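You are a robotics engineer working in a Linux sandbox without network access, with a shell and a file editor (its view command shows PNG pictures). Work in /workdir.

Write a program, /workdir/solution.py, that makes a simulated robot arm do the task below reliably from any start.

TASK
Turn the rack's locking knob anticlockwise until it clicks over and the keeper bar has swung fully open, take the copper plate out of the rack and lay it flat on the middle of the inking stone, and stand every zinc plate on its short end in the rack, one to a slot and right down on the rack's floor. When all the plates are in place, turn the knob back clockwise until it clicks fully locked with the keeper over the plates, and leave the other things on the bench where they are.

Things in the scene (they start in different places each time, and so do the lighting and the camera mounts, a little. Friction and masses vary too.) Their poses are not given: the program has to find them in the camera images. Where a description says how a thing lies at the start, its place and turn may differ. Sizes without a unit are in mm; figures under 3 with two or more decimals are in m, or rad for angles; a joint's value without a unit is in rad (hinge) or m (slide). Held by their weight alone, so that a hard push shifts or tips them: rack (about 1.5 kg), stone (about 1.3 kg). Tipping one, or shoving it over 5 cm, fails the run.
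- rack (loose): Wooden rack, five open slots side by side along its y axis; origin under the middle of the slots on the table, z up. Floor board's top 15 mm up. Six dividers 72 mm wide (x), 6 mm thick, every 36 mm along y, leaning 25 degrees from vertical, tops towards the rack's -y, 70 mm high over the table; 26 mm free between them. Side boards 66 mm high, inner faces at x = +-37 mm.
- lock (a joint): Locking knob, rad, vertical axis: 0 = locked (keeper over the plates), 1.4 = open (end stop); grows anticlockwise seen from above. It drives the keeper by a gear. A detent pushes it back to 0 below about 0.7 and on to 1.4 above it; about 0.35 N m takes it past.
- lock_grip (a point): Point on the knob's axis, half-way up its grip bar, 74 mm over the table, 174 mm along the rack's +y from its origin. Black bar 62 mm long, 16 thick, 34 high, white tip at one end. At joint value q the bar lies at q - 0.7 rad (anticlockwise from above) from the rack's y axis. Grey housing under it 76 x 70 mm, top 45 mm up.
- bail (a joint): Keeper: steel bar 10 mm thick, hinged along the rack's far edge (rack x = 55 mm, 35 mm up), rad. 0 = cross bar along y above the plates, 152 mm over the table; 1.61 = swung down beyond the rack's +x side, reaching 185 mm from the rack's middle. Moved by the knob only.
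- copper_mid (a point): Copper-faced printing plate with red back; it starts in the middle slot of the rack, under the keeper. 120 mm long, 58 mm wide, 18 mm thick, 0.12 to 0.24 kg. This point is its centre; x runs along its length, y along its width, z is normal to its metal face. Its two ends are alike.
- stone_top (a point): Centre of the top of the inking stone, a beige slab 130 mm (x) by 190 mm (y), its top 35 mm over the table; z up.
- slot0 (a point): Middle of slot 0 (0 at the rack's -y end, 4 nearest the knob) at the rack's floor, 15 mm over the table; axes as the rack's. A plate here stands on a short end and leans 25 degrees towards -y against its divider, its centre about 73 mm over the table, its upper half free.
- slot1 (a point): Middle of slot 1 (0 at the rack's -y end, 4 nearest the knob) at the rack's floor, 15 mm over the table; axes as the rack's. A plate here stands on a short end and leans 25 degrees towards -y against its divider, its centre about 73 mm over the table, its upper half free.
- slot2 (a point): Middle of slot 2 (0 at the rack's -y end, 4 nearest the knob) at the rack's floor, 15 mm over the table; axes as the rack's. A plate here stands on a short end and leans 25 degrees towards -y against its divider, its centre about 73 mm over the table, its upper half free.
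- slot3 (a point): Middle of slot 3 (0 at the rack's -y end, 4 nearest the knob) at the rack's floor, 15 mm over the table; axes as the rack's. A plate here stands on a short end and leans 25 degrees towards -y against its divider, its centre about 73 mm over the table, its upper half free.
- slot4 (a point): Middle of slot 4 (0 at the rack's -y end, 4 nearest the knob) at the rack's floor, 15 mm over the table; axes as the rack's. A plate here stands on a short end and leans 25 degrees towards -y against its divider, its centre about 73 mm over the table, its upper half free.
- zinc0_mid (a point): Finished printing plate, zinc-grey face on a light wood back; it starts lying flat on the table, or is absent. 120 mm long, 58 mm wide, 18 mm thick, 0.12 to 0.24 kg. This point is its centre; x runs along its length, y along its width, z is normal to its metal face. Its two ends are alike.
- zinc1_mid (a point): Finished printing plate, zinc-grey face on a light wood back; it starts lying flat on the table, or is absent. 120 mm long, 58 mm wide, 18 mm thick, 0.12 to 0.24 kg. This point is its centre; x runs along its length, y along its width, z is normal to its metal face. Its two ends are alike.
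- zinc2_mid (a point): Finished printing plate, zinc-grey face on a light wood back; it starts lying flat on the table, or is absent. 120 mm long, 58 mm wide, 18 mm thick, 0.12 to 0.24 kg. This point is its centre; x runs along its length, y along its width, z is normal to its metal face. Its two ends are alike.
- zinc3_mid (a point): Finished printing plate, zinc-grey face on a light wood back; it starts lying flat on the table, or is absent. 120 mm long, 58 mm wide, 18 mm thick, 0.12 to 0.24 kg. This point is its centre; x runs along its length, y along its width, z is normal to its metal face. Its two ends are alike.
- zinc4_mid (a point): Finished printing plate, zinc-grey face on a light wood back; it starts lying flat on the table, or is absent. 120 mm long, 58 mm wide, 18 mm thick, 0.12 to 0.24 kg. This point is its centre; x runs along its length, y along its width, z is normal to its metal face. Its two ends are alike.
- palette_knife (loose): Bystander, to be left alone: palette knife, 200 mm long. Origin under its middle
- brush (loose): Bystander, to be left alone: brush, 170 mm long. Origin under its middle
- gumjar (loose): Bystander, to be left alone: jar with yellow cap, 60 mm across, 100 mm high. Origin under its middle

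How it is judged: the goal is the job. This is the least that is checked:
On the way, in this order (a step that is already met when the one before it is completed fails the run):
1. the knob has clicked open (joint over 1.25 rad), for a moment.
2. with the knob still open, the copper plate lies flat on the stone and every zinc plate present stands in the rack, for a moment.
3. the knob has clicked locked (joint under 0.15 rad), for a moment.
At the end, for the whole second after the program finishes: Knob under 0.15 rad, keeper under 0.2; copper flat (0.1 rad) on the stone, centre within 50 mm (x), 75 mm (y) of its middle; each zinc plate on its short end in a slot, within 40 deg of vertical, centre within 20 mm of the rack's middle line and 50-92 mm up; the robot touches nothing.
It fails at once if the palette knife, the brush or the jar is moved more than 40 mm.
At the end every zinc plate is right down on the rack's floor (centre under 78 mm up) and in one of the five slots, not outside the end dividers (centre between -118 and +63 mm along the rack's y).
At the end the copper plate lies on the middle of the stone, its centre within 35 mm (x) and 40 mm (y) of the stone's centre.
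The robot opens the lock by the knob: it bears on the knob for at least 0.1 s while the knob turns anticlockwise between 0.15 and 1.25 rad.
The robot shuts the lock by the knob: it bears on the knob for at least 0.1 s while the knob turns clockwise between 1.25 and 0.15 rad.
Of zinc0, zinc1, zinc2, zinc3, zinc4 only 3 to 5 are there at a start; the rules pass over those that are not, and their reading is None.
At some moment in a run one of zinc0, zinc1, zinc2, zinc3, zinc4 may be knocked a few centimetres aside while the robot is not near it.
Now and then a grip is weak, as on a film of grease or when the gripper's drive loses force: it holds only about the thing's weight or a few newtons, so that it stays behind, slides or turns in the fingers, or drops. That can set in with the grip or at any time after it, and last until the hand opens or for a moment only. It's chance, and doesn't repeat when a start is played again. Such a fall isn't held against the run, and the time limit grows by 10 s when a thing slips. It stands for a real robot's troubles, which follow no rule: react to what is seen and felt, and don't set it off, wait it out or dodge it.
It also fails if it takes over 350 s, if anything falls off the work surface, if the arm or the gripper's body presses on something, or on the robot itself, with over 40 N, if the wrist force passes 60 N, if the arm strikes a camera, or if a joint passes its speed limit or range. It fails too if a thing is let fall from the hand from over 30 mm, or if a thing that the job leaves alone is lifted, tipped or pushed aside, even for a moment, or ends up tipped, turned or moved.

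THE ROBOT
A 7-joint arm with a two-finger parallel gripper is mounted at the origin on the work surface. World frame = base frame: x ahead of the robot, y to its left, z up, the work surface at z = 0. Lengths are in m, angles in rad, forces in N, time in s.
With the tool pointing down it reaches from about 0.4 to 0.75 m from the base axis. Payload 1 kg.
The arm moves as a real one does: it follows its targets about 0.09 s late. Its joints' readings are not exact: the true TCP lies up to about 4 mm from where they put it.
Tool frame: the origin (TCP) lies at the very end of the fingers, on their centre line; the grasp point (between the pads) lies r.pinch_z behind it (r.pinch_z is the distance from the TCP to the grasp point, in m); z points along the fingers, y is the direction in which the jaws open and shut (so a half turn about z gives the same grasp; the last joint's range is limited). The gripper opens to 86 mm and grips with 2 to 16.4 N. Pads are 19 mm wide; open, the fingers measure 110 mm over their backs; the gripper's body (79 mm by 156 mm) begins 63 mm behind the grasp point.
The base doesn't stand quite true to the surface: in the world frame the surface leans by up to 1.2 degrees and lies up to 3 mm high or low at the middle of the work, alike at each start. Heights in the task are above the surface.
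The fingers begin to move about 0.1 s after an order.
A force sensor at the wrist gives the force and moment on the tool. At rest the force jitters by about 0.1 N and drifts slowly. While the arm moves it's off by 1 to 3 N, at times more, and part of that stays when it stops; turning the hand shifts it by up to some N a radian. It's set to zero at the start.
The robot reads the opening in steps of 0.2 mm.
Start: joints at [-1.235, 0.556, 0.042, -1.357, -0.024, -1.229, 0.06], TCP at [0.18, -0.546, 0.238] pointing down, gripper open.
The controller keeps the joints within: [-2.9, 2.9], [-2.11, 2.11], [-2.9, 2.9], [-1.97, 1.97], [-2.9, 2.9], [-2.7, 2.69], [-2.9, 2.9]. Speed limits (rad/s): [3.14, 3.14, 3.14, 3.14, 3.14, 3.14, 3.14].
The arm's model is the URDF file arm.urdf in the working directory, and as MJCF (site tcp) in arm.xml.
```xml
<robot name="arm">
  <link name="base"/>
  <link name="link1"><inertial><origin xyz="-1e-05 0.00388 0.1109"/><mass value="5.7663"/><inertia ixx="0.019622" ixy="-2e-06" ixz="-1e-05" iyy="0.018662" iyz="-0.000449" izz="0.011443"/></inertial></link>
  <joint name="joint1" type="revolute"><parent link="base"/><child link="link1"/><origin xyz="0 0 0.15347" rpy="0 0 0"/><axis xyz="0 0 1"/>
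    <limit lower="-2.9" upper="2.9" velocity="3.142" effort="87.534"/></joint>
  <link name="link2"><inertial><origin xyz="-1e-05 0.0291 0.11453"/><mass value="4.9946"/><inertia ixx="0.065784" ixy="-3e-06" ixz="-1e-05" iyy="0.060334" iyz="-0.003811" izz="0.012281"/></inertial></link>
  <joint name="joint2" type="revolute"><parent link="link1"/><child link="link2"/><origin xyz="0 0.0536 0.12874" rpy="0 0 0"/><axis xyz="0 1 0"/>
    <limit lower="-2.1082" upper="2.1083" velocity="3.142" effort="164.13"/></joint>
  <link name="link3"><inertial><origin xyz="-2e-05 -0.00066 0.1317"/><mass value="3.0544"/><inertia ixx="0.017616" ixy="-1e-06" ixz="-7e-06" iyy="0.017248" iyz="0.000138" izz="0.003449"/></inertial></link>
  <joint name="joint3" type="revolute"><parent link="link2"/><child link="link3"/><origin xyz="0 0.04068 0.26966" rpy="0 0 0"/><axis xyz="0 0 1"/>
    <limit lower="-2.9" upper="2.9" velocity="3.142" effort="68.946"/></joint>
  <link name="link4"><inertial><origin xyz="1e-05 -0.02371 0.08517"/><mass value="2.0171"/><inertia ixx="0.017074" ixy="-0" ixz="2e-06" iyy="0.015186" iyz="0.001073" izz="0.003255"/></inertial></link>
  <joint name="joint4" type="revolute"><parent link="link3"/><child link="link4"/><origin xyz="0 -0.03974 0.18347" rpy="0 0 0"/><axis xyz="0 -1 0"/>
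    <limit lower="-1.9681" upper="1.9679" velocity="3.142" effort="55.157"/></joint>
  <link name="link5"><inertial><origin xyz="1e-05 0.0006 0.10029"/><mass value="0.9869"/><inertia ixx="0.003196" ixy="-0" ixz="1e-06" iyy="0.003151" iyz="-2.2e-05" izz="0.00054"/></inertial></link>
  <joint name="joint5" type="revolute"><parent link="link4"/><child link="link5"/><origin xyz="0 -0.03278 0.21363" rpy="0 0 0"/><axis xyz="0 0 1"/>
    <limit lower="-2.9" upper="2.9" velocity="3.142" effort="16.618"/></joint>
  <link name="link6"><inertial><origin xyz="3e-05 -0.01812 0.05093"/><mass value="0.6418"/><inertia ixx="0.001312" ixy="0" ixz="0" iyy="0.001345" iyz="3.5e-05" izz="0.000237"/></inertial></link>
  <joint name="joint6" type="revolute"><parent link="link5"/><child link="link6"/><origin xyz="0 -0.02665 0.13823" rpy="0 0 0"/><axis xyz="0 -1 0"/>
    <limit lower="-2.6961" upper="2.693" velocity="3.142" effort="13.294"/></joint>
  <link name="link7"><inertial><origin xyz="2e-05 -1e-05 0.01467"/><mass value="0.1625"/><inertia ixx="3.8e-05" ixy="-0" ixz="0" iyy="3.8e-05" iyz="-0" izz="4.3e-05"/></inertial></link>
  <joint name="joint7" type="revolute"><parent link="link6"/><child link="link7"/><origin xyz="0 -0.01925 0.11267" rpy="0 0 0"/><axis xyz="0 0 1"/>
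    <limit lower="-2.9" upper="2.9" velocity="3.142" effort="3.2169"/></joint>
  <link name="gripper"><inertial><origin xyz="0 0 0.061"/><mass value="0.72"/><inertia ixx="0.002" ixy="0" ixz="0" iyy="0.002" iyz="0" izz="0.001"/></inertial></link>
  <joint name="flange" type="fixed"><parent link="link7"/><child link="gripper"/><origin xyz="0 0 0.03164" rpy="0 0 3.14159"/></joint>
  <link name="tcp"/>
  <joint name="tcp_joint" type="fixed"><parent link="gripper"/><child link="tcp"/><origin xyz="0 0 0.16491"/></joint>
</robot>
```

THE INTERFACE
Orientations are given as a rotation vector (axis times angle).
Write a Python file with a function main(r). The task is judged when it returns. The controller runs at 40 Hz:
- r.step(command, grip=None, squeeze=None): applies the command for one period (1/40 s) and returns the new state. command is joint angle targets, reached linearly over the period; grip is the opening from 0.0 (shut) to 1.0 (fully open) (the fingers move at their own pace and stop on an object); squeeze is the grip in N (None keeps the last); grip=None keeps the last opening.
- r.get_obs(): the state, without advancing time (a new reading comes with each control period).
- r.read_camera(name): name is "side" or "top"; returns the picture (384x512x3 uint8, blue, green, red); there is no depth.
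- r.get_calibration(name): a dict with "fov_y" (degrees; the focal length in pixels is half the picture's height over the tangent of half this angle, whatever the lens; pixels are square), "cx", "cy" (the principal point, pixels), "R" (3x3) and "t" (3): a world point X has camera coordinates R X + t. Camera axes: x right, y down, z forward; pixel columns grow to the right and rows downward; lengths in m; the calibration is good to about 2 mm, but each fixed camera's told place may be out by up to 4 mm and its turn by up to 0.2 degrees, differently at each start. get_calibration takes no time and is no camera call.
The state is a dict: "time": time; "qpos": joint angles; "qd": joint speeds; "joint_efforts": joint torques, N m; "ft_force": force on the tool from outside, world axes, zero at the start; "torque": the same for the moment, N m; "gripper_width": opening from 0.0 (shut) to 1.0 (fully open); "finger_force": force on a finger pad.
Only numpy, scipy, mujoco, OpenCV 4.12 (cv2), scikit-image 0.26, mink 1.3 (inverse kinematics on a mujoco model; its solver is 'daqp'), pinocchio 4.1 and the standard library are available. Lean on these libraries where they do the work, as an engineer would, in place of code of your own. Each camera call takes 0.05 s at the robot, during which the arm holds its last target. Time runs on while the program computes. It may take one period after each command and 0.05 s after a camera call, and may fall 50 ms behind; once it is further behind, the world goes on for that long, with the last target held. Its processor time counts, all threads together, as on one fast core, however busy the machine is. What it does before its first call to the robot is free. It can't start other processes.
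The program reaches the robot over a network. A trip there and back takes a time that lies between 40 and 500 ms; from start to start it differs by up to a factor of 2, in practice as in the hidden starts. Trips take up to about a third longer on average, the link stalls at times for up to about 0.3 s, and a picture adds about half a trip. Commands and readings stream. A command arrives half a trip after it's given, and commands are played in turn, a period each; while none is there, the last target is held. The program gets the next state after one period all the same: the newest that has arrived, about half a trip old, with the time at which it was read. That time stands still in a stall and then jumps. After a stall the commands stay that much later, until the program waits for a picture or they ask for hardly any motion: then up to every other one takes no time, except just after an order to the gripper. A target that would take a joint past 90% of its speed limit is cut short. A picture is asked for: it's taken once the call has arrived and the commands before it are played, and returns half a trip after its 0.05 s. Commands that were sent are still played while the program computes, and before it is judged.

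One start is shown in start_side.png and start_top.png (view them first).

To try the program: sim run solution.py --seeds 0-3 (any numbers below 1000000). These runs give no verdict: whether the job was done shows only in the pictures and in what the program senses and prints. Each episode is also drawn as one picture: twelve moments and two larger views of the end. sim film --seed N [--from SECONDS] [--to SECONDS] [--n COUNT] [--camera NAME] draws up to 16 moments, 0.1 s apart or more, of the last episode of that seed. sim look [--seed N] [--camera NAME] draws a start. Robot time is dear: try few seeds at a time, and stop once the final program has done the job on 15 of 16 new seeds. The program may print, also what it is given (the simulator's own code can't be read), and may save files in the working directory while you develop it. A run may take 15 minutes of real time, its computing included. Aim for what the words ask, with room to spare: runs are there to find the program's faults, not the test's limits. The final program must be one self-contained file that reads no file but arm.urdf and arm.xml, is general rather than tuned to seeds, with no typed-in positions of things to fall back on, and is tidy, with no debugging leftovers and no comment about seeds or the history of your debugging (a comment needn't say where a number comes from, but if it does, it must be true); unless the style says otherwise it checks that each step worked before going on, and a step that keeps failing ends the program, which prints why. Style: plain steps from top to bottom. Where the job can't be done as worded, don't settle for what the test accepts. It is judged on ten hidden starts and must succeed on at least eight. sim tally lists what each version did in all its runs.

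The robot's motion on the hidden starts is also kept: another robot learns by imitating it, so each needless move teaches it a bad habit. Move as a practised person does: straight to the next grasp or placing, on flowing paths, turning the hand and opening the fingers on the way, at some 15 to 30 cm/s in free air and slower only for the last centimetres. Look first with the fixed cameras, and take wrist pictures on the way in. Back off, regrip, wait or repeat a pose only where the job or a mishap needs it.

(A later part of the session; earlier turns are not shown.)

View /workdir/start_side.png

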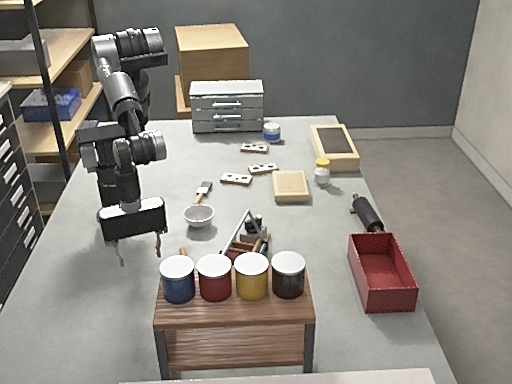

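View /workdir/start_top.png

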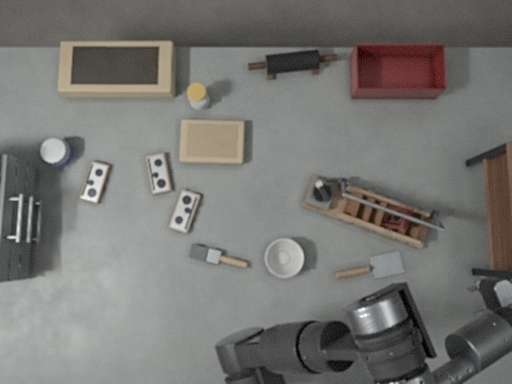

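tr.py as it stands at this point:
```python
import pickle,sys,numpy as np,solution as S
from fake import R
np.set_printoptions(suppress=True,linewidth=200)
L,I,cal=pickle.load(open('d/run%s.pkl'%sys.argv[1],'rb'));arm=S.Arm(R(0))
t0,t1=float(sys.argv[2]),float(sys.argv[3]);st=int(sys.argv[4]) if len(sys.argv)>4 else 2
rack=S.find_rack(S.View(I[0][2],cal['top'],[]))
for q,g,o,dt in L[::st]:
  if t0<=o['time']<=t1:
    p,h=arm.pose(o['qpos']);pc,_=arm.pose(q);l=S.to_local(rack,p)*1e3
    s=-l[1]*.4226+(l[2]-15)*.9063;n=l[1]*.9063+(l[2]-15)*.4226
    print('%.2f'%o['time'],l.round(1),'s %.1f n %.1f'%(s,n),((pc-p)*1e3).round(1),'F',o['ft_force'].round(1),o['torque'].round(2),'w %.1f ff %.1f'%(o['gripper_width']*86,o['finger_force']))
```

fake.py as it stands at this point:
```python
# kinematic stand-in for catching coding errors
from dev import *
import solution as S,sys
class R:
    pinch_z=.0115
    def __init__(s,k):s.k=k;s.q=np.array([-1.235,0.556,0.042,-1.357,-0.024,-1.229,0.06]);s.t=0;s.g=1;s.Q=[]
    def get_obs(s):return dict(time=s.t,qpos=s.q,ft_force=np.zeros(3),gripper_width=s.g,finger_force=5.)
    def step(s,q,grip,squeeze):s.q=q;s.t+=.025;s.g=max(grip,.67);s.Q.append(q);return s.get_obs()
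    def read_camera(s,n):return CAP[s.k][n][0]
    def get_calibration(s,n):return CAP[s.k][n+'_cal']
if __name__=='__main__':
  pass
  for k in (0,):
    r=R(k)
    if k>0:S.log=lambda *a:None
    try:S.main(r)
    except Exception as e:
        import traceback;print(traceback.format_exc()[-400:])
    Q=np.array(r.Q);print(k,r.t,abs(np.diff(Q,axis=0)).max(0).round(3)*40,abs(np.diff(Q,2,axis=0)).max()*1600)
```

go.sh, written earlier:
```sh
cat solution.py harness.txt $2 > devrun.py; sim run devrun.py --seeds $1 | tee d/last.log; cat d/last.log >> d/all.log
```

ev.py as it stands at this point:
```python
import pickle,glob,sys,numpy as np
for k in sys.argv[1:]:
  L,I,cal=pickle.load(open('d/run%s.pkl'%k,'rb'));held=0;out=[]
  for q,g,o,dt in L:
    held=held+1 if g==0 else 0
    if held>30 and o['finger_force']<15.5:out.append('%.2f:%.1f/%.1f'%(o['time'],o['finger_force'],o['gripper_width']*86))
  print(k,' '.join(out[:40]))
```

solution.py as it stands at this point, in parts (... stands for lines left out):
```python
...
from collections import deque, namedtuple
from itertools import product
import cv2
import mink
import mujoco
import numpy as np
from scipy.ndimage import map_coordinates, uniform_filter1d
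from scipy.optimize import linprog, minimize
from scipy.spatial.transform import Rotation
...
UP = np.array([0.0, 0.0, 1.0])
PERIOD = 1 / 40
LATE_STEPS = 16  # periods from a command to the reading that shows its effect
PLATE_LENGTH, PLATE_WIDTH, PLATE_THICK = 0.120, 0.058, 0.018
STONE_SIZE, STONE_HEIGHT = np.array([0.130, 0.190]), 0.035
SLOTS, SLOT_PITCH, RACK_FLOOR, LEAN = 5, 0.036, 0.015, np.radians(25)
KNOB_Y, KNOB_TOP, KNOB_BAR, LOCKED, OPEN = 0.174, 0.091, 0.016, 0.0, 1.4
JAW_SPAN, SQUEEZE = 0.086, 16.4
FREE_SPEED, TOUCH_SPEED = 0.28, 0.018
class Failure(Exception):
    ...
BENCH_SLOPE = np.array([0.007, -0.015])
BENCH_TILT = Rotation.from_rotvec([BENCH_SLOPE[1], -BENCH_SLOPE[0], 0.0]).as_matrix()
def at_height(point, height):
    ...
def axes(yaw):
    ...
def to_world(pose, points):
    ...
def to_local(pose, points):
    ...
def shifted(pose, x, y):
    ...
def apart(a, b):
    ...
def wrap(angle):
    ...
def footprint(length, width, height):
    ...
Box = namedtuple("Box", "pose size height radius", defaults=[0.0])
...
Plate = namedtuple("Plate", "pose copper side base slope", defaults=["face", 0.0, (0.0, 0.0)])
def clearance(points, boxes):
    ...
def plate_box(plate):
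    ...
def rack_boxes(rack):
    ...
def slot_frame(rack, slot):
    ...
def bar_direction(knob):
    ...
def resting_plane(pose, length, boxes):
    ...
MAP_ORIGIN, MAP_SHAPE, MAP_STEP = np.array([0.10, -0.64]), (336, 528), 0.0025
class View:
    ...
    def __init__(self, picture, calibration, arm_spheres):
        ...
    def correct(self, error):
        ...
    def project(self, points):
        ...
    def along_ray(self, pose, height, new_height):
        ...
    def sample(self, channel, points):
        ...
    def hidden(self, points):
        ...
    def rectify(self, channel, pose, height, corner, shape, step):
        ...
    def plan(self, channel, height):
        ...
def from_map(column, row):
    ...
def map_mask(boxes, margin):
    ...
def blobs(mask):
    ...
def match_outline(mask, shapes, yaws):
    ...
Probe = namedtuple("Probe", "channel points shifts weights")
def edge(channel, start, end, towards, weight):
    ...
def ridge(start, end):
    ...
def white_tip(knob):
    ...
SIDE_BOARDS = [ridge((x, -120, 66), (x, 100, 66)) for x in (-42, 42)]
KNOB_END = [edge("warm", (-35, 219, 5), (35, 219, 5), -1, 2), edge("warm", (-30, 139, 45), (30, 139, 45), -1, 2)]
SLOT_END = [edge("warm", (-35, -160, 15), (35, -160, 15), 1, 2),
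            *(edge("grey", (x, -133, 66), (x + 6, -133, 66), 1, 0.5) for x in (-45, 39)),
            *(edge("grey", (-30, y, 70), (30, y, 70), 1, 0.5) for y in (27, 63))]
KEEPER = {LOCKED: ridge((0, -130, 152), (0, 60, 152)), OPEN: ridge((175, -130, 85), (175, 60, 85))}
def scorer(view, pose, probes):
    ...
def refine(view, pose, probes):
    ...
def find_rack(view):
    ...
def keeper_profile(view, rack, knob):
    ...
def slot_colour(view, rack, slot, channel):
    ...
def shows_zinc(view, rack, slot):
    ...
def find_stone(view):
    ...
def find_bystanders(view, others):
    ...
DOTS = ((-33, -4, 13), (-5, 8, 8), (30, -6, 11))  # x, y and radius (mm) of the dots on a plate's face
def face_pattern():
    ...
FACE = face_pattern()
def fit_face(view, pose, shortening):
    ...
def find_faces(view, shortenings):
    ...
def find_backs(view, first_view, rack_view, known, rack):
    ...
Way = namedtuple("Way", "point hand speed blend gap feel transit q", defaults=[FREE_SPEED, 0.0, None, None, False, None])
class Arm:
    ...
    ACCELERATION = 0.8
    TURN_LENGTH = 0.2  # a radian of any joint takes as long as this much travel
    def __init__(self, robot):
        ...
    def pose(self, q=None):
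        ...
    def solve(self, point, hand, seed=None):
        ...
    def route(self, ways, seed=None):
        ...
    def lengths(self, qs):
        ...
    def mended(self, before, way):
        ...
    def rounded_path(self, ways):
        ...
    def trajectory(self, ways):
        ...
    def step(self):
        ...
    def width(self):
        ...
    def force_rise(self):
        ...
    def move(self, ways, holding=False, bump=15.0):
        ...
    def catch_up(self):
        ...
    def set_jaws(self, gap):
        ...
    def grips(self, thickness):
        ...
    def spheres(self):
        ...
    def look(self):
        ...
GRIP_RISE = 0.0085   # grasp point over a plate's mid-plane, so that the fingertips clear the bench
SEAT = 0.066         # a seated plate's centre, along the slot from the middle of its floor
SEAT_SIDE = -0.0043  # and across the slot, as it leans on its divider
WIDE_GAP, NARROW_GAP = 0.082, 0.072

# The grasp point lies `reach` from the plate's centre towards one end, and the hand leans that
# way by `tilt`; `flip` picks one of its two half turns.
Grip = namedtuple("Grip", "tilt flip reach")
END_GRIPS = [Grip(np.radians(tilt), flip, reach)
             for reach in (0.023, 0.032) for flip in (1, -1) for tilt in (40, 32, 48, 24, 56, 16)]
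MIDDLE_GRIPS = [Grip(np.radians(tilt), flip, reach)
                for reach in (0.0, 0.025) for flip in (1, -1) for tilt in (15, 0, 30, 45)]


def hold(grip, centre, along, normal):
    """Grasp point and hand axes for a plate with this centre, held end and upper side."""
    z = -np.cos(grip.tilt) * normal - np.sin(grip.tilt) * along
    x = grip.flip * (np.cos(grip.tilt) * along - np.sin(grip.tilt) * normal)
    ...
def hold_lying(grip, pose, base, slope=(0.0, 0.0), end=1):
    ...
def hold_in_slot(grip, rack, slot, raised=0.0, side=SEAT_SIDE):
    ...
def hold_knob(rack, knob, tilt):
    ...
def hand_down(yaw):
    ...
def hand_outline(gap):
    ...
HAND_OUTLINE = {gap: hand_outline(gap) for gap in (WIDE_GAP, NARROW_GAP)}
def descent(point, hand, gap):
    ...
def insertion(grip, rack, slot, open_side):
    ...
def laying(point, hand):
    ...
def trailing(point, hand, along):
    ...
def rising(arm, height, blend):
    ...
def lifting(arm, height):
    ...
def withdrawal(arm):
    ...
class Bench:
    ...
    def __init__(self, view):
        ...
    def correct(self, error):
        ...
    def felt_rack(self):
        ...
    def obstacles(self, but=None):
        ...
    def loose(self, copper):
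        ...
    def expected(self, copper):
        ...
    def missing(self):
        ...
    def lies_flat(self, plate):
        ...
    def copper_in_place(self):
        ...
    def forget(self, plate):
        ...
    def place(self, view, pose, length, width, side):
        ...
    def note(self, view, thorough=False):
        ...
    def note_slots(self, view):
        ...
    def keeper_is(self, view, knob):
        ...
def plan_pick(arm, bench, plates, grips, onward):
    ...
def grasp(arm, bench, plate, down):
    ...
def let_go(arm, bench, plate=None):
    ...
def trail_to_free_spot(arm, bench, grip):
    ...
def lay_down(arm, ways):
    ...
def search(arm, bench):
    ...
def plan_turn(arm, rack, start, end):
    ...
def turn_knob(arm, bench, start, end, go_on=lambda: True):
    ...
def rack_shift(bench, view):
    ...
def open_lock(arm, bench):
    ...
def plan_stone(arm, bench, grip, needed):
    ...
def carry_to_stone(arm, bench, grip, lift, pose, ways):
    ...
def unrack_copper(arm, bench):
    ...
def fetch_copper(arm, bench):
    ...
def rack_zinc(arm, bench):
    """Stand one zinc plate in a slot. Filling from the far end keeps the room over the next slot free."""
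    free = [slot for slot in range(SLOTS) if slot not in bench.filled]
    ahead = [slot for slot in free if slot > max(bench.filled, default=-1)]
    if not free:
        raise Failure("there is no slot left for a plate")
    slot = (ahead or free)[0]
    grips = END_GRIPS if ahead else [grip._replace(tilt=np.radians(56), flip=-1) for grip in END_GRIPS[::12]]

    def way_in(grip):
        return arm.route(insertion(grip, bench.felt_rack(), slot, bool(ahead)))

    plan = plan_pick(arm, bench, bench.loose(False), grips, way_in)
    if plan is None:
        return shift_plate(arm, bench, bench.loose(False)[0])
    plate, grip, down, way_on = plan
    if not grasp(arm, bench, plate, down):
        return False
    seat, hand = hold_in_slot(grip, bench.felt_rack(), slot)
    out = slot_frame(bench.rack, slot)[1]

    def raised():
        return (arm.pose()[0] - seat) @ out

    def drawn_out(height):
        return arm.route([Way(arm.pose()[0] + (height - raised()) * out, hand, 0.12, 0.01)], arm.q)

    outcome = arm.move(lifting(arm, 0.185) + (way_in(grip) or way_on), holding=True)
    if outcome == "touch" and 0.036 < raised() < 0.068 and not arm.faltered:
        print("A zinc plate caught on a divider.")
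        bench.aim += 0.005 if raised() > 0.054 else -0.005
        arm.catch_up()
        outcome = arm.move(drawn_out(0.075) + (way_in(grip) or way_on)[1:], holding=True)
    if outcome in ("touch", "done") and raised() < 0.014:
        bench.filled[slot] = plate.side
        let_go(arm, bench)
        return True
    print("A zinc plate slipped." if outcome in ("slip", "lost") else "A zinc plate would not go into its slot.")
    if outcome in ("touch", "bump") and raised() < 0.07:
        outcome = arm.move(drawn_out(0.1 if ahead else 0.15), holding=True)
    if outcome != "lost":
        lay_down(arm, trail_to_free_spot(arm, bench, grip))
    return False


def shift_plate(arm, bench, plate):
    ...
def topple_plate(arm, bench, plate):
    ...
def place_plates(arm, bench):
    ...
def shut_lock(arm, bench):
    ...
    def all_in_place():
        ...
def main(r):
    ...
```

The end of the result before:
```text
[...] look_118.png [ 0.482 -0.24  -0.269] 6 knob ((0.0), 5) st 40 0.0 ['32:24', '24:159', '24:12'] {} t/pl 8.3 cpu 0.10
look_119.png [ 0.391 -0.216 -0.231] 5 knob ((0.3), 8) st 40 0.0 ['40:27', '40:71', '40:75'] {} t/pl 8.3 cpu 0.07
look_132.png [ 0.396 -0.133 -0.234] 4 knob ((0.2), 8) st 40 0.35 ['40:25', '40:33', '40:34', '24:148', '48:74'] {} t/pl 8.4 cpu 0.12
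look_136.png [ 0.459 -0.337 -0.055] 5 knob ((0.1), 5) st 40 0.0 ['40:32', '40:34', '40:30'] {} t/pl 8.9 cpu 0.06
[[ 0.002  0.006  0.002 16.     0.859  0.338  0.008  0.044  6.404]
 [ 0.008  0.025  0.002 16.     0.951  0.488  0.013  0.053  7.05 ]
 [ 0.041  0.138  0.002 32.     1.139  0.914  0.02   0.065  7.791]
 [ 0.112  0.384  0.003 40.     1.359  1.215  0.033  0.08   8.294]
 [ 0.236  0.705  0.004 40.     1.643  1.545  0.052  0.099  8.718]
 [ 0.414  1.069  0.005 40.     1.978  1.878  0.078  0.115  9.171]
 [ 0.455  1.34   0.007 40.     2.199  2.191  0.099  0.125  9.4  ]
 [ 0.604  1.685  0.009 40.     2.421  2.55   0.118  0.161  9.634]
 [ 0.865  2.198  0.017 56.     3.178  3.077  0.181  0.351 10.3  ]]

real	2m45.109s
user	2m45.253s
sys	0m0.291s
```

```bash
cd /workdir && python - <<'E'
exec(open('ed.py').read())
rep("""END_GRIPS = [Grip(np.radians(tilt), flip, reach)
             for reach in (0.023, 0.032) for flip in (1, -1) for tilt in (40, 32, 48, 24, 56, 16)]
""","""END_GRIPS = [Grip(np.radians(tilt), flip, reach) for reach in (0.023, 0.032)
             for flip, tilts in ((1, (40, 32, 48, 24, 56, 16)), (-1, (40, 32, 24, 16))) for tilt in tilts]
GAP_GRIPS = [Grip(np.radians(56), -1, reach) for reach in (0.023, 0.032)]  # for a slot behind a filled one
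""")
rep("grips = END_GRIPS if ahead else [grip._replace(tilt=np.radians(56), flip=-1) for grip in END_GRIPS[::12]]\n","")
rep("    \n    def way_in","\n    def way_in")
rep("plan_pick(arm, bench, bench.loose(False), grips, way_in)","plan_pick(arm, bench, bench.loose(False), END_GRIPS if ahead else GAP_GRIPS, way_in)")
save()
E
cat > f3.txt <<'E'
PLAN = {2: ('drop', lambda t, p: t > 1.5 and p[1] < 0.08), 4: ('drop', lambda t, p: t > 1.5 and p[1] < -0.2), 7: ('drop', lambda t, p: t > 1.5 and p[1] < -0.05)}
E
cat faults.txt f3.txt > x.txt; sh go.sh 22,23 x.txt | sed 's/np.float64//g'
```

```text
seed 22: ran (181.57 s, 4.19 s of it while the program computed)
  peaks (forces smoothed over 0.04 s; joint_speed as a share of its limit): {'wrist_N': 30.64, 'joint_speed': 0.58}
  printed:
    key 257058
    0.0 start [ 0.3863 -0.355  -0.2161] [ 0.6862 -0.0837 -0.0873] 4
    6.2 opened [-2.274   0.9792 -0.    ]
    8.9   unrack_copper done to end 0.0 
    10.7   carry_to_stone slip to end 435.9 falter
    The copper plate slipped.
    15.5   lay_down touch to end 12.9 falter
    18.4   search done to end 0.0 
    18.4   note P([ 0.692 -0.081  1.499] Cu face 0.035 [-0. -0.]) n 5 filled {} missing False cu None rack [0. 0. 0.]
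    18.4 pick aim 0.0 P([ 0.561  0.11  -0.876] Zn face 0.000 [0. 0.]) 40 1 0.023 0.082 room 0.029
    23.5 FAULT drop [ 0.5672 -0.0713  0.1946]
    24.1   rack_zinc slip to end 324.9 falter
    A zinc plate slipped.
    24.5   lay_down lost to end 242.1 falter
    26.8   search done to end 0.0 
    26.8   note P([ 0.557 -0.129 -0.784] Zn face 0.000 [0. 0.]) n 5 filled {} missing False cu None rack [0. 0. 0.]
    26.8 pick aim 0.0 P([0.688 0.131 2.3  ] Zn face 0.000 [0. 0.]) 24 1 0.023 0.082 room 0.031
    36.8   rack_zinc touch to end 16.2 
    36.9 pick aim 0.0 P([0.407 0.429 2.914] Zn face 0.000 [0. 0.]) 40 1 0.023 0.082 room 0.034
    46.5 FAULT drop [ 0.5356 -0.2055  0.2171]
    47.2   rack_zinc slip to end 192.5 falter
    A zinc plate slipped.
    47.5   lay_down lost to end 420.5 falter
    49.8   search done to end 0.0 
    49.8   note P([ 0.516 -0.187  1.656] Zn face 0.010 [ 0.12 -0.15]) P([ 0.56  -0.114 -0.914] Zn face 0.018 [-0. -0.]) n 4 filled {0: 'face'} missing False cu None rack [0. 0. 0.]
    49.8 pick aim 0.0 P([ 0.516 -0.187  1.656] Zn face 0.010 [ 0.12 -0.15]) 30 1 0.0 0.072 room -0.004
    58.5   lay_down touch to end 14.0 
    61.1   search done to end 0.0 
    61.1   note P([0.541 0.06  1.582] Zn face 0.000 [0. 0.]) n 4 filled {0: 'face'} missing False cu None rack [0. 0. 0.]
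    61.1 pick aim 0.0 P([ 0.56  -0.114 -0.912] Zn face 0.018 [-0. -0.]) 15 1 0.0 0.082 room 0.016
    The fingers missed a plate.
    67.5   search done to end 0.0 
    67.5   note P([ 0.563 -0.115 -0.913] Zn face 0.000 [0. 0.]) n 4 filled {0: 'face'} missing False cu None rack [0. 0. 0.]
    67.5 pick aim 0.0 P([0.542 0.06  1.583] Zn face 0.000 [0. 0.]) 40 1 0.023 0.082 room 0.017
    76.5   rack_zinc touch to end 15.6 
    76.6 pick aim 0.0 P([0.411 0.286 0.132] Zn face 0.000 [0. 0.]) 40 1 0.023 0.082 room 0.047
    84.4 FAULT drop [ 0.5239 -0.0501  0.2054]
    85.0   rack_zinc slip to end 260.8 falter
    A zinc plate slipped.
    85.4   lay_down lost to end 304.1 falter
    87.5   search done to end 0.0 
    87.5   note P([ 0.573 -0.111 -1.282] Zn face 0.018 [-0. -0.]) n 2 filled {0: 'face', 1: 'face'} missing True cu None rack [0. 0. 0.]
    87.5   note P([ 0.502 -0.134 -1.38 ] Zn back 0.000 [0. 0.]) n 3 filled {0: 'face', 1: 'face'} missing False cu None rack [0. 0. 0.]
    87.5 pick aim 0.0 P([ 0.573 -0.111 -1.282] Zn face 0.006 [-0. -0.]) 15 1 0.0 0.072 room 0.001
    91.0   note P([ 0.691 -0.066  1.499] Zn back 0.035 [-0. -0.]) n 3 filled {0: 'face', 1: 'face'} missing False cu None rack [0. 0. 0.]
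    95.6   lay_down touch to end 23.9 falter
    98.2   search done to end 0.0 
    98.2   note P([ 0.542  0.027 -1.566] Zn face 0.000 [0. 0.]) n 3 filled {0: 'face', 1: 'face'} missing False cu None rack [0. 0. 0.]
    98.2 pick aim 0.0 P([ 0.542  0.027 -1.566] Zn face 0.000 [0. 0.]) 40 1 0.023 0.082 room 0.017
    107.3   rack_zinc touch to end 15.6 
    107.4 pick aim 0.0 P([ 0.5   -0.134 -1.373] Zn back 0.000 [0. 0.]) 40 1 0.023 0.082 room 0.008
    111.6   note P([ 0.499 -0.157 -1.326] Zn back 0.047 [0. 0.]) n 2 filled {0: 'face', 1: 'face', 2: 'face'} missing False cu None rack [0. 0. 0.]
    116.4   rack_zinc touch to end 60.5 
    A zinc plate caught on a divider.
    118.6   rack_zinc touch to end 45.9 
    A zinc plate would not go into its slot.
    119.4   rack_zinc done to end 0.0 
    124.9   lay_down touch to end 10.1 
    127.5   search done to end 0.0 
    127.5   note P([ 0.542  0.08  -1.571] Zn back 0.000 [0. 0.]) n 2 filled {0: 'face', 1: 'face', 2: 'face'} missing False cu None rack [0. 0. 0.]
    127.5 pick aim -5.0 P([ 0.542  0.08  -1.571] Zn back 0.000 [0. 0.]) 40 1 0.023 0.082 room 0.017
    131.0   note P([ 0.535  0.106 -1.571] Zn back 0.048 [0. 0.]) n 2 filled {0: 'face', 1: 'face', 2: 'face'} missing False cu None rack [0. 0. 0.]
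    135.5   rack_zinc touch to end 70.6 
    A zinc plate caught on a divider.
    137.7   rack_zinc touch to end 34.1 
    A zinc plate would not go into its slot.
    138.7   rack_zinc done to end 0.0 
    143.2   lay_down touch to end 21.8 
    145.7   search done to end 0.0 
    145.7   note P([ 0.481 -0.032 -0.785] Zn back 0.000 [0. 0.]) n 2 filled {0: 'face', 1: 'face', 2: 'face'} missing False cu None rack [0. 0. 0.]
    145.7 pick aim 0.0 P([ 0.481 -0.032 -0.785] Zn back 0.000 [0. 0.]) 32 1 0.023 0.082 room 0.014
    149.4   note P([ 0.69  -0.051  0.   ] Zn back 0.035 [-0. -0.]) n 2 filled {0: 'face', 1: 'face', 2: 'face'} missing False cu None rack [0. 0. 0.]
    153.3   rack_zinc touch to end 72.4 
    A zinc plate caught on a divider.
    155.5   rack_zinc touch to end 34.3 
    A zinc plate would not go into its slot.
    156.4   rack_zinc done to end 0.0 
    161.0   lay_down touch to end 22.0 
    163.5   search done to end 0.0 
    163.5   note P([ 0.539 -0.031 -1.571] Zn back 0.000 [0. 0.]) n 2 filled {0: 'face', 1: 'face', 2: 'face'} missing False cu None rack [0. 0. 0.]
    163.5 pick aim 5.0 P([ 0.539 -0.031 -1.571] Zn back 0.000 [0. 0.]) 40 1 0.023 0.082 room 0.016
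    167.1   note P([ 5.310e-01 -1.000e-03 -1.571e+00] Zn back 0.049 [0. 0.]) n 2 filled {0: 'face', 1: 'face', 2: 'face'} missing False cu None rack [0. 0. 0.]
    171.0   rack_zinc touch to end 72.9 
    A zinc plate caught on a divider.
    173.4   rack_zinc touch to end 24.4 
    180.0   main done to end 0.0 
    Done: the copper plate is on the stone and 4 zinc plates are locked in the rack.
seed 23: ran (139.76 s, 3.78 s of it while the program computed)
  peaks (forces smoothed over 0.04 s; joint_speed as a share of its limit): {'wrist_N': 18.65, 'joint_speed': 0.45}
  printed:
    key 037949
    0.0 start [ 0.5213 -0.4207 -0.2235] [0.6962 0.1212 0.1745] 5
    5.9 opened [0.9274 1.793  0.    ]
    8.5   unrack_copper done to end 0.0 
    14.1   carry_to_stone touch to end 10.7 
    14.3 pick aim 2.0 P([0.638 0.306 1.177] Zn face 0.000 [0. 0.]) 40 1 0.023 0.082 room 0.017
    19.0   rack_zinc lost to end 809.5 falter
    A zinc plate slipped.
    21.6   search done to end 0.0 
    21.6   note P([0.636 0.304 1.183] Zn face 0.000 [0. 0.]) n 6 filled {} missing False cu None rack [0. 0. 0.]
    21.6 pick aim 2.0 P([0.636 0.304 1.183] Zn face 0.000 [0. 0.]) 40 1 0.023 0.082 room 0.017
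    32.6   rack_zinc touch to end 18.7 
    32.8   note P([0.439 0.005 0.673] Zn face 0.000 [0. 0.]) n 5 filled {0: 'face'} missing False cu None rack [0. 0. 0.]
    32.8 pick aim 2.0 P([ 0.504  0.448 -0.786] Zn face 0.000 [0. 0.]) 40 1 0.023 0.082 room 0.016
    42.6 FAULT drop [ 0.6466 -0.2053  0.2127]
    43.2   rack_zinc slip to end 222.4 falter
    A zinc plate slipped.
    43.6   lay_down lost to end 290.9 falter
    46.1   search done to end 0.0 
    46.1   note n 4 filled {0: 'face'} missing True cu None rack [0. 0. 0.]
    46.1   note P([ 0.674 -0.262  1.039] Zn back 0.037 [-0.5 -0.5]) P([ 0.543 -0.348 -0.165] Zn edge 0.000 [0. 0.]) n 5 filled {0: 'face'} missing False cu None rack [0. 0. 0.]
    46.1 pick aim 2.0 P([ 0.674 -0.262  1.039] Zn back 0.037 [-0.5 -0.5]) 0 1 0.0 0.082 room 0.010
    49.9   note P([ 0.656 -0.295 -0.381] Zn back 0.037 [ 1.2  -0.06]) n 5 filled {0: 'face'} missing False cu None rack [0. 0. 0.]
    The fingers missed a plate.
    53.6   search done to end 0.0 
    53.6   note P([ 0.673 -0.261  1.052] Zn back 0.044 [-0.84 -0.  ]) n 5 filled {0: 'face'} missing False cu None rack [0. 0. 0.]
    53.6 pick aim 2.0 P([ 0.673 -0.261  1.052] Zn back 0.032 [-0.84 -0.  ]) 0 1 0.025 0.082 room 0.011
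    57.6   note P([0.482 0.246 2.995] Zn face 0.000 [0. 0.]) P([ 0.662 -0.284  1.107] Zn back 0.037 [-1.18 -0.  ]) n 5 filled {0: 'face'} missing False cu None rack [0. 0. 0.]
    The fingers missed a plate.
    61.5   search done to end 0.0 
    61.5   note P([ 0.671 -0.263  1.058] Zn back 0.037 [-0.5 -0.5]) n 5 filled {0: 'face'} missing False cu None rack [0. 0. 0.]
    61.5 pick aim 2.0 P([ 0.671 -0.263  1.058] Zn back 0.013 [-0.5 -0.5]) 0 1 0.0 0.082 room 0.002
    65.4   note P([ 0.651 -0.292 -0.322] Zn back 0.046 [0. 0.]) n 5 filled {0: 'face'} missing False cu None rack [0. 0. 0.]
    The fingers missed a plate.
    69.2   search done to end 0.0 
    69.2   note P([ 0.685 -0.268  1.043] Zn back 0.037 [-0.71 -0.  ]) n 5 filled {0: 'face'} missing False cu None rack [0. 0. 0.]
    69.2 pick aim 2.0 P([ 0.685 -0.268  1.043] Zn back 0.001 [-0.71 -0.  ]) 15 1 0.0 0.082 room 0.003
    73.2   note P([0.482 0.246 2.995] Zn face 0.000 [0. 0.]) P([ 0.656 -0.296 -0.785] Zn back 0.055 [ 1.2 -0.5]) n 5 filled {0: 'face'} missing False cu None rack [0. 0. 0.]
    78.7   lay_down touch to end 12.6 
    81.8   search done to end 0.0 
    81.8   note P([ 0.69  -0.125 -0.785] Zn back 0.000 [0. 0.]) n 5 filled {0: 'face'} missing False cu None rack [-0.0046 -0.0046 -0.0268]
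    81.8 pick aim 2.0 P([0.482 0.246 2.995] Zn face 0.000 [0. 0.]) 40 1 0.023 0.082 room 0.045
    91.8   rack_zinc touch to end 12.2 
    91.9 pick aim 2.0 P([ 0.311  0.325 -2.919] Zn face 0.000 [0. 0.]) 40 1 0.023 0.082 room 0.076
    100.6 FAULT drop [ 0.569  -0.0531  0.2072]
    101.2   rack_zinc slip to end 302.5 falter
    A zinc plate slipped.
    101.5   lay_down lost to end 226.3 falter
    103.8   search done to end 0.0 
    103.8   note P([ 0.584 -0.13   1.77 ] Zn face 0.000 [0. 0.]) n 4 filled {0: 'face', 1: 'face'} missing False cu None rack [0. 0. 0.]
    103.8 pick aim 2.0 P([ 0.584 -0.13   1.77 ] Zn face 0.000 [0. 0.]) 16 1 0.023 0.082 room 0.015
    112.7   rack_zinc touch to end 16.5 
    112.9 pick aim 2.0 P([ 0.689 -0.126 -0.785] Zn back 0.000 [0. 0.]) 16 1 0.023 0.082 room 0.045
    121.7   rack_zinc touch to end 15.7 
    121.7 pick aim 2.0 P([0.439 0.004 0.674] Zn face 0.000 [0. 0.]) 40 1 0.023 0.082 room 0.067
    132.0   rack_zinc touch to end 8.6 
    138.2   main done to end 0.0 
    Done: the copper plate is on the stone and 5 zinc plates are locked in the rack.
seed 22 drawn, picture: /workdir/pics/film_30_22.png
seed 23 drawn, picture: /workdir/pics/film_30_23.png
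2 run
```

```bash
cd /workdir && python - <<'E'
import pickle,cv2,numpy as np
T=[]
for k,ts in (('257058',(49.8,87.5,91,107.4,111.6,127.5,131,145.7,149.4,163.5,167,179)),('037949',(46.1,49.9,69.2,81.8,121.7,137))):
  L,I,cal=pickle.load(open('d/run%s.pkl'%k,'rb'))
  for t in ts:
    j=int(np.argmin([abs(x[3]['time']-t-.2) for x in I]));im=cv2.resize(I[j][2][95:255,200:430],None,fx=2,fy=2,interpolation=cv2.INTER_CUBIC);cv2.putText(im,'%s %d %.1f'%(k,j,I[j][3]['time']),(5,15),0,.5,(0,255,255));T.append(im)
cv2.imwrite('d/z.png',np.vstack([np.hstack(T[i:i+3]) for i in range(0,len(T),3)]))
E
sim tally | tail -2
```

View /workdir/d/z.png

```text
version 10, devrun.py: 2 runs, on seeds 22-23; peak wrist force 31 N, highest fall 109 mm, largest shift of a thing to be left alone 0 mm
The program as it stands hasn't run.
```

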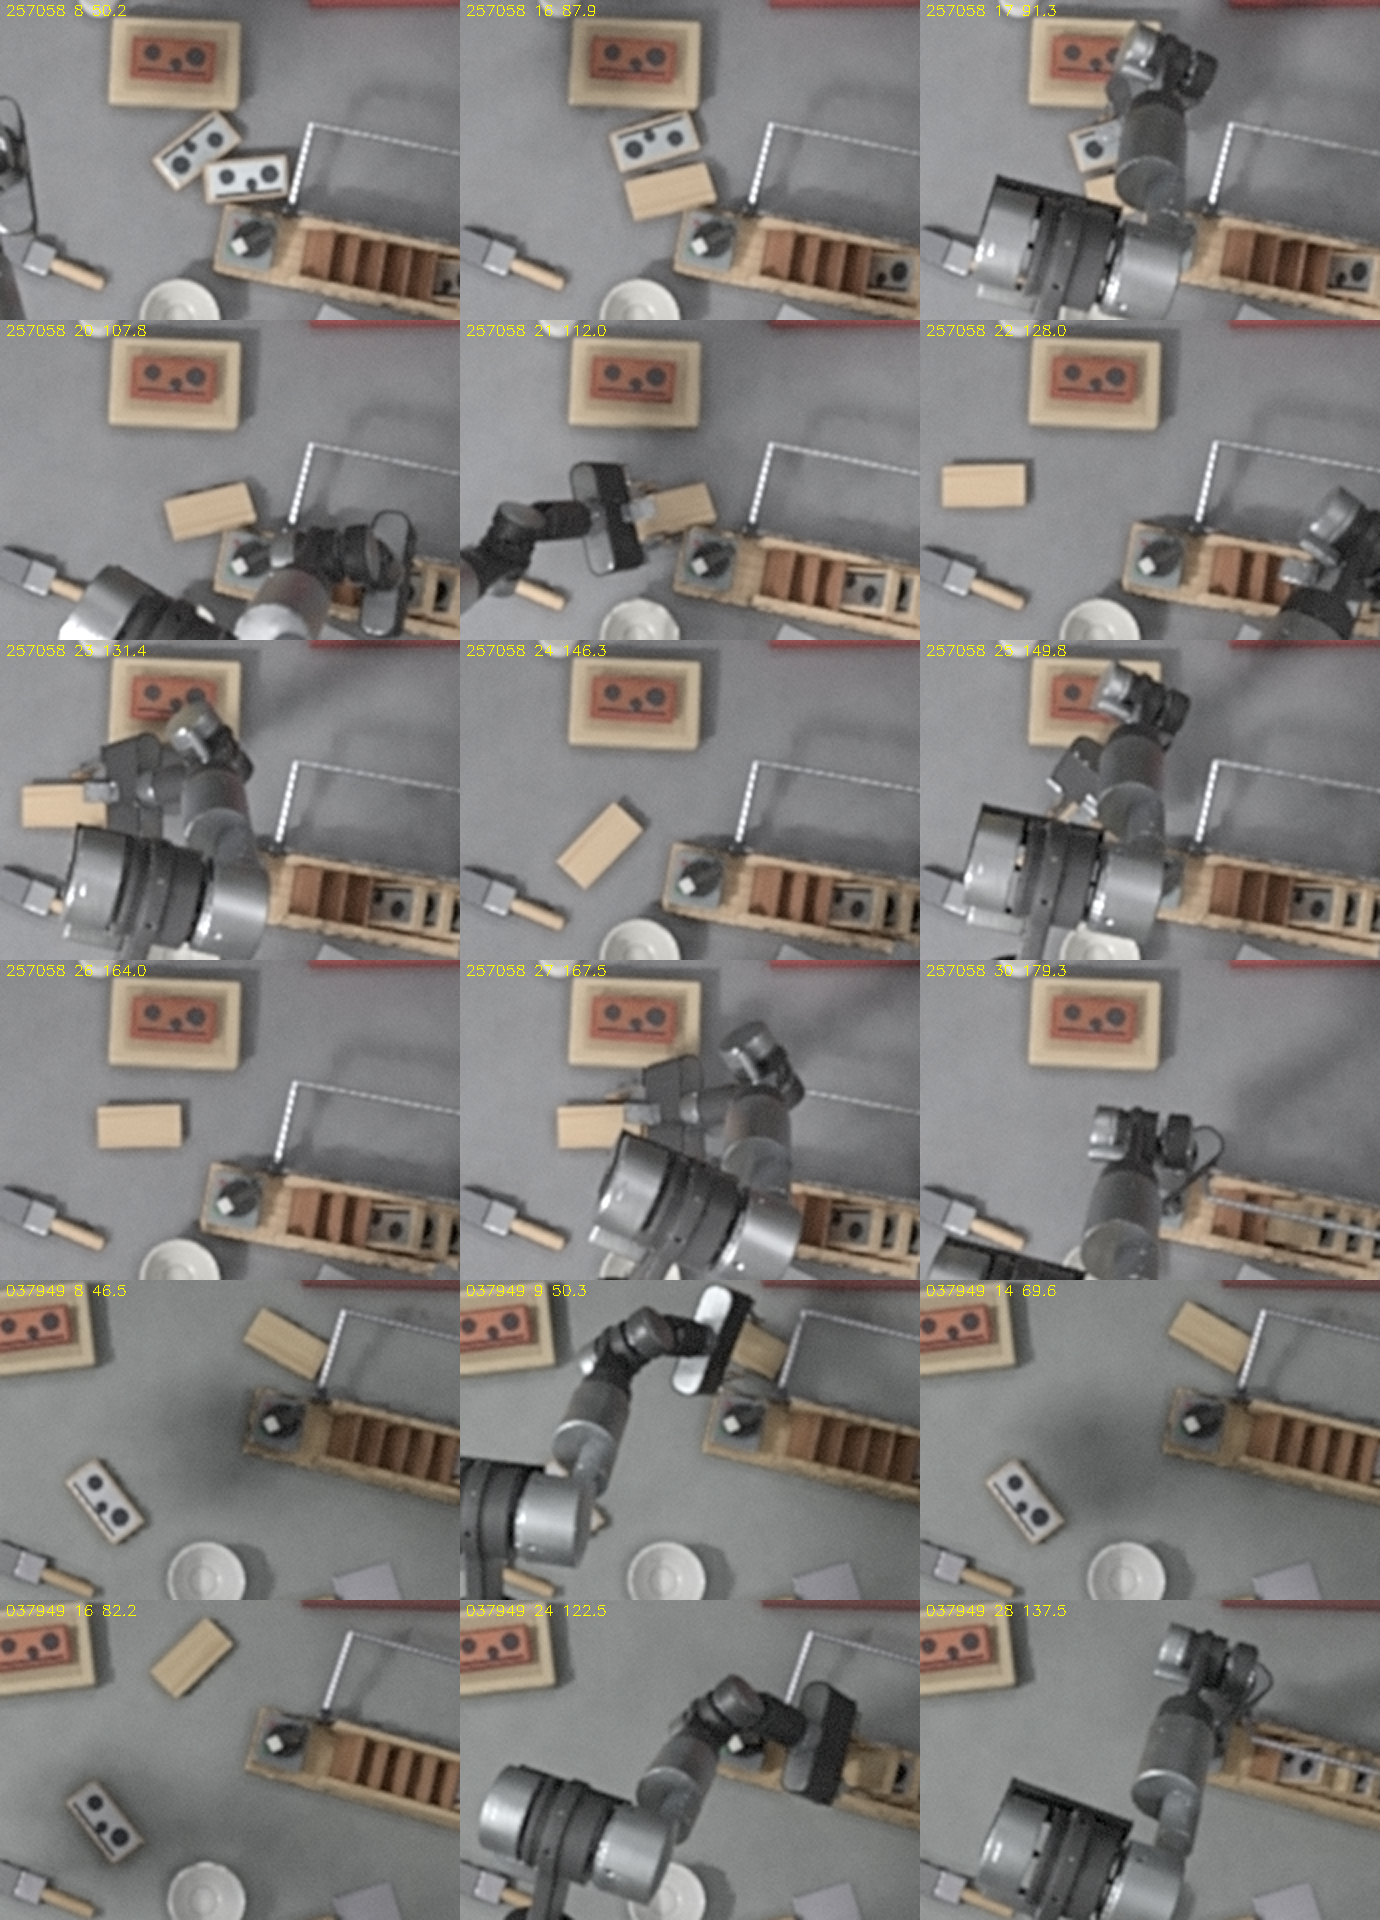

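```bash
cd /workdir && python tr.py 257058 111.6 112.6 4; python tr.py 257058 115.9 119.6 3
```

```bash
cd /workdir && python - <<'E'
import pickle,numpy as np,solution as S,time
from fake import R
np.set_printoptions(suppress=True,linewidth=200)
arm=S.Arm(R(0));L,I,cal=pickle.load(open('d/run257058.pkl','rb'));rack=S.find_rack(S.View(I[0][2],cal['top'],[]))
P=S.SIDE_BOARDS+S.KNOB_END+[S.white_tip(S.OPEN)]
for j,(n,_,im,o) in enumerate(I):
  arm.q=o['qpos'];v=S.View(im,cal['top'],arm.spheres())
  if j and not v.hidden(S.to_world(rack,np.vstack([p.points for p in S.KNOB_END+S.SIDE_BOARDS]))).any():
    t=time.time();f=S.scorer(v,rack,P);c=[S.shifted(rack,x,y) for x in np.arange(-.012,.013,.004) for y in np.arange(-.032,.033,.004)];b=max(c,key=f);t=time.time()-t
    r1=S.refine(v,rack,P);r2=S.refine(v,b,P);print(j,'%.1f'%o['time'],((r1-rack)*1e3).round(1),'%.2f'%f(r1),((r2-rack)*1e3).round(1),'%.2f'%f(r2),'%.3f'%t)
E
```

```text
112.08 [ 55.  261.2  17.5] s -108.1 n 237.8 [-0.1 -0.1 -0. ] F [2.  0.5 1.1] [ 0.44  0.01 -0.01] w 60.1 ff 16.4
112.17 [ 55.  261.2  17.5] s -108.1 n 237.8 [-0.1 -0.2  0.4] F [2.  0.5 1.1] [ 0.44  0.02 -0.01] w 60.1 ff 16.4
112.28 [ 55.  261.2  17.5] s -108.1 n 237.8 [-0.1 -0.2  3.1] F [2.2 0.4 1.1] [ 0.45  0.02 -0.01] w 60.1 ff 16.4
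112.38 [ 55.  261.2  17.5] s -108.1 n 237.8 [-0.  -0.2  8. ] F [2.  0.4 1.2] [ 0.43  0.02 -0.02] w 60.1 ff 16.4
112.48 [ 55.  261.2  17.5] s -108.1 n 237.8 [-0.  -0.1 13. ] F [2.  0.5 1. ] [ 0.44  0.02 -0.01] w 60.1 ff 16.4
112.58 [ 54.9 261.1  17.6] s -108.0 n 237.8 [ 0.3  0.1 19. ] F [2.5 0.4 0.3] [ 0.5  -0.03  0.03] w 60.1 ff 16.4
115.91 [  1.3 -13.7 154. ] s 131.7 n 46.3 [ -0.6  -4.6 -17.4] F [-0.3 -0.2 -0.8] [ 0.37 -0.06 -0.01] w 60.1 ff 16.4
115.98 [  1.2 -16.9 149.8] s 129.3 n 41.6 [  0.6   0.4 -16.7] F [-0.2 -0.8  0. ] [ 0.34 -0.06 -0.01] w 60.1 ff 16.4
116.06 [  1.6 -19.3 145.7] s 126.6 n 37.7 [  1.3   5.4 -16.8] F [-0.3 -0.5 -0.6] [ 0.34 -0.06 -0.01] w 60.1 ff 16.4
116.12 [  1.8 -20.  142.1] s 123.6 n 35.6 [  2.    9.5 -18.2] F [-0.1  0.4  0.2] [ 0.5  -0.09 -0.02] w 60.1 ff 16.4
116.20 [  1.3 -19.5 138.1] s 119.8 n 34.4 [  3.1  12.3 -19.1] F [-0.6  1.7  1. ] [ 0.67 -0.13 -0.05] w 60.1 ff 16.4
116.28 [  0.9 -19.5 135.6] s 117.5 n 33.3 [  4.2  15.6 -21.5] F [-1.1  0.4  5.6] [ 0.14  0.12 -0.17] w 60.1 ff 16.3
116.35 [  0.4 -20.5 134.4] s 116.9 n 31.8 [  3.4  11.  -13.1] F [-2.1 -2.3  9. ] [-0.61  0.25 -0.21] w 60.1 ff 16.4
116.42 [ -0.1 -21.8 132.6] s 115.8 n 30.0 [1.2 1.7 2.6] F [-2.9 -5.6 13. ] [-1.47  0.51 -0.25] w 60.1 ff 16.4
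116.51 [ -0.4 -22.  129.9] s 113.4 n 28.6 [1.6 1.9 5.3] F [-3.7 -8.8 15.8] [-2.18  0.69 -0.24] w 60.1 ff 16.4
116.58 [  0.2 -18.8 125.2] s 107.8 n 29.5 [ 0.3 -1.  10.1] F [-2.8 -8.3 14.7] [-2.09  0.56 -0.2 ] w 60.1 ff 16.4
116.65 [  1.2 -12.9 120.8] s 101.3 n 33.0 [-2.  -6.5 14.5] F [ 0.8  1.8 13.6] [-0.54  0.13 -0.12] w 59.9 ff 16.4
116.73 [ -1.1 -13.4 123.5] s 104.0 n 33.7 [ 0.4 -6.5 11.8] F [ 1.3  3.3 -1.4] [ 0.86 -0.24  0.01] w 59.9 ff 16.4
116.80 [ -5.9 -22.3 131.1] s 114.6 n 28.9 [7.1 1.  4.2] F [-2.1 -0.4  3. ] [ 0.46  0.06 -0.12] w 59.9 ff 16.4
116.88 [ -4.6 -21.2 131.6] s 114.7 n 30.0 [5.6 0.  4.1] F [-0.9  0.9  0.6] [ 0.48 -0.01 -0.03] w 59.9 ff 16.4
116.95 [ -1.2 -18.1 131.1] s 112.8 n 32.6 [ 1.4 -3.4  6.9] F [ 0.5  1.  -0.6] [ 0.48 -0.16  0.02] w 59.9 ff 16.4
117.03 [ -1.4 -19.7 132.5] s 114.8 n 31.9 [ 1.4 -4.5 11.1] F [-0.6 -0.4 -0.2] [ 0.36 -0.06 -0.03] w 59.9 ff 16.4
117.11 [ -0.9 -19.4 133.3] s 115.4 n 32.4 [ 0.2 -8.1 18.3] F [-0.4  0.1 -0.5] [ 0.38 -0.07 -0.01] w 59.9 ff 16.4
117.17 [  0.3 -19.1 134. ] s 115.9 n 32.9 [-1.3 -9.  25.5] F [-0.1  0.1 -0.6] [ 0.38 -0.11  0.01] w 59.9 ff 16.4
117.26 [  0.3 -20.2 135.9] s 118.1 n 32.8 [ 0.4 -2.1 27.5] F [ 0.1  0.3 -0.9] [ 0.41 -0.06 -0.01] w 59.9 ff 16.4
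117.33 [  0.5 -22.6 140.5] s 123.3 n 32.6 [ 2.1  6.2 22. ] F [-0.6  0.4 -1.5] [ 0.41 -0.08 -0.  ] w 59.9 ff 16.4
117.41 [  0.8 -26.4 148.3] s 132.0 n 32.4 [ 2.8 10.  10.6] F [-0.  -0.4 -0.8] [ 0.38 -0.07 -0.  ] w 59.9 ff 16.4
117.48 [  0.6 -30.2 157.4] s 141.8 n 32.8 [ 3.5 11.1 -2.3] F [-0.4 -1.1 -0.1] [ 0.25 -0.05  0.  ] w 59.9 ff 16.4
117.56 [  0.1 -28.2 164. ] s 147.0 n 37.4 [  3.2   6.5 -12.7] F [-1.3 -0.7  0.6] [ 0.27  0.01 -0.04] w 59.9 ff 16.4
117.63 [  3.8 -21.6 166.3] s 146.2 n 44.3 [ -2.4  -1.6 -18.6] F [ 0.8 -0.7  1.2] [ 0.31 -0.12  0.02] w 59.9 ff 16.4
117.71 [  5.2 -16.1 163.8] s 141.7 n 48.3 [ -5.2  -8.2 -20. ] F [ 1.3  1.4 -0.3] [ 0.5  -0.15  0.03] w 59.9 ff 16.4
117.78 [  4.  -17.2 160.7] s 139.3 n 45.9 [ -3.8  -6.9 -20.6] F [-0.8 -0.3  0.3] [ 0.32 -0.   -0.03] w 59.9 ff 16.4
117.85 [  5.1 -17.8 156. ] s 135.3 n 43.4 [ -4.4  -4.6 -19.4] F [-0.5  0.4 -0.4] [ 0.34 -0.07  0.  ] w 59.9 ff 16.4
117.93 [  5.7 -18.6 150.3] s 130.5 n 40.3 [ -4.5  -1.9 -17.1] F [-0.4  0.6 -0.7] [ 0.4  -0.11  0.01] w 59.9 ff 16.4
118.01 [  4.1 -22.3 146. ] s 128.1 n 35.2 [ -1.5   3.9 -17.1] F [-0.2 -0.4 -0.7] [ 0.32 -0.06  0.  ] w 59.9 ff 16.4
118.08 [  2.4 -24.  141.6] s 124.9 n 31.8 [  1.3   8.5 -17.6] F [-0.5 -0.1 -0.2] [ 0.34 -0.04 -0.01] w 59.9 ff 16.4
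118.15 [  1.8 -24.1 138.1] s 121.8 n 30.2 [  2.7  11.9 -19. ] F [ 0.1 -0.  -0.2] [ 0.37 -0.07 -0.  ] w 59.9 ff 16.4
118.23 [  1.1 -23.  134.5] s 118.1 n 29.7 [  3.8  14.2 -20.3] F [-1.   1.6  2. ] [ 0.52  0.01 -0.07] w 59.9 ff 16.4
118.30 [  1.9 -20.6 131.6] s 114.4 n 30.6 [  3.1  15.2 -21.8] F [-0.2  2.4  3.3] [ 0.58  0.03 -0.08] w 59.9 ff 16.4
118.38 [  2.9 -16.6 127. ] s 108.5 n 32.2 [  1.5  13.6 -20. ] F [-0.2  4.1  5.6] [ 0.71  0.07 -0.15] w 59.9 ff 16.4
118.45 [  3.7 -12.9 122.7] s 103.1 n 33.9 [ -0.1   8.4 -13.3] F [0.1 5.5 7.5] [ 0.78  0.08 -0.16] w 59.9 ff 16.4
118.53 [  4.  -11.4 120.4] s 100.4 n 34.2 [-1.  -0.2  0.2] F [-1.4  4.8 18.2] [-0.1   0.59 -0.37] w 59.9 ff 16.4
118.61 [  4.4 -12.1 119. ] s 99.4 n 33.0 [-1.5 -2.2  5.8] F [-1.8  1.6 23.6] [-1.19  0.68 -0.44] w 59.9 ff 16.4
118.68 [  4.7 -12.5 117.7] s 98.4 n 32.1 [-1.7 -2.9  9.4] F [-1.6 -1.  25.7] [-1.8   0.65 -0.4 ] w 59.9 ff 16.4
118.75 [  4.8 -12.6 117.1] s 97.8 n 31.8 [-2.1 -5.6 15.5] F [-1.3 -1.7 26.2] [-2.    0.68 -0.41] w 59.7 ff 16.4
118.83 [  4.6 -12.5 117.6] s 98.3 n 32.0 [-2.2 -9.4 22.8] F [ 3.1 -0.5  7.1] [-0.27 -0.53 -0.04] w 59.7 ff 16.4
118.91 [ -1.1 -14.  119.5] s 100.6 n 31.5 [  3.  -13.1  29.1] F [-2.5  0.6  0.5] [ 0.42  0.1  -0.08] w 59.7 ff 16.4
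118.98 [ -1.6 -15.7 121.4] s 103.1 n 30.7 [  3.1 -15.1  35.3] F [-0.5 -0.9 -0.5] [ 0.33 -0.07 -0.  ] w 59.7 ff 16.4
119.06 [  0.1 -16.1 125.4] s 106.8 n 32.0 [  0.6 -18.   39.6] F [-0.5  1.1 -1.4] [ 0.45 -0.07 -0.01] w 59.7 ff 16.4
119.13 [  2.6 -20.1 134.1] s 116.5 n 32.1 [ -2.  -17.   39.1] F [-0.8  0.4 -0.8] [ 0.38 -0.1   0.01] w 59.7 ff 16.4
119.20 [  3.4 -24.8 143.1] s 126.6 n 31.6 [ -2.7 -15.2  37.5] F [-0.8 -1.3  0.2] [ 0.32 -0.06 -0.  ] w 59.7 ff 16.4
119.28 [  3.8 -29.  152.1] s 136.5 n 31.6 [ -2.9 -12.8  32.7] F [-0.1 -0.5 -0.3] [ 0.35 -0.06 -0.  ] w 59.7 ff 16.4
119.35 [  4.2 -32.6 160.7] s 145.8 n 32.0 [-2.7 -9.8 25.5] F [ 0.   0.1 -0.6] [ 0.37 -0.07 -0.  ] w 59.7 ff 16.4
119.53 [  3.8 -41.1 179.8] s 166.8 n 32.4 [-0.3 -1.9  6.6] F [-0.3  0.1  0. ] [ 0.32 -0.05 -0.  ] w 59.7 ff 16.4
119.60 [  3.8 -43.5 185.2] s 172.6 n 32.5 [0.3 0.5 3.7] F [-0.1 -0.8  0.3] [ 0.29 -0.05 -0.01] w 59.7 ff 16.4
```

```text
2 18.8 [-1.   0.5  9.2] 2.94 [-1.   0.5  9.2] 2.94 0.007
3 21.9 [-1.1  0.4  9.4] 2.82 [-1.1  0.4  9.4] 2.82 0.007
4 27.2 [-1.   0.4  8.1] 2.92 [-1.   0.4  8.1] 2.92 0.007
5 30.3 [-0.6  1.5 10.1] 2.87 [-0.6  1.5 10.1] 2.87 0.007
7 43.0 [-0.6  2.1  9.2] 2.98 [-0.6  2.1  9.2] 2.98 0.007
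8 50.2 [-1.1  0.3 -3.4] 2.89 [-1.1  0.3 -3.4] 2.89 0.007
12 67.9 [-1.   0.4 -3.2] 2.86 [-1.   0.4 -3.2] 2.86 0.007
15 82.0 [-0.9  0.4 -2.2] 2.71 [-0.9  0.4 -2.2] 2.71 0.007
16 87.9 [-0.9  0.4 -1.6] 2.69 [-0.9  0.4 -1.6] 2.69 0.007
21 112.0 [-0.9  0.3 -2.9] 2.50 [-0.9  0.3 -2.9] 2.50 0.007
```

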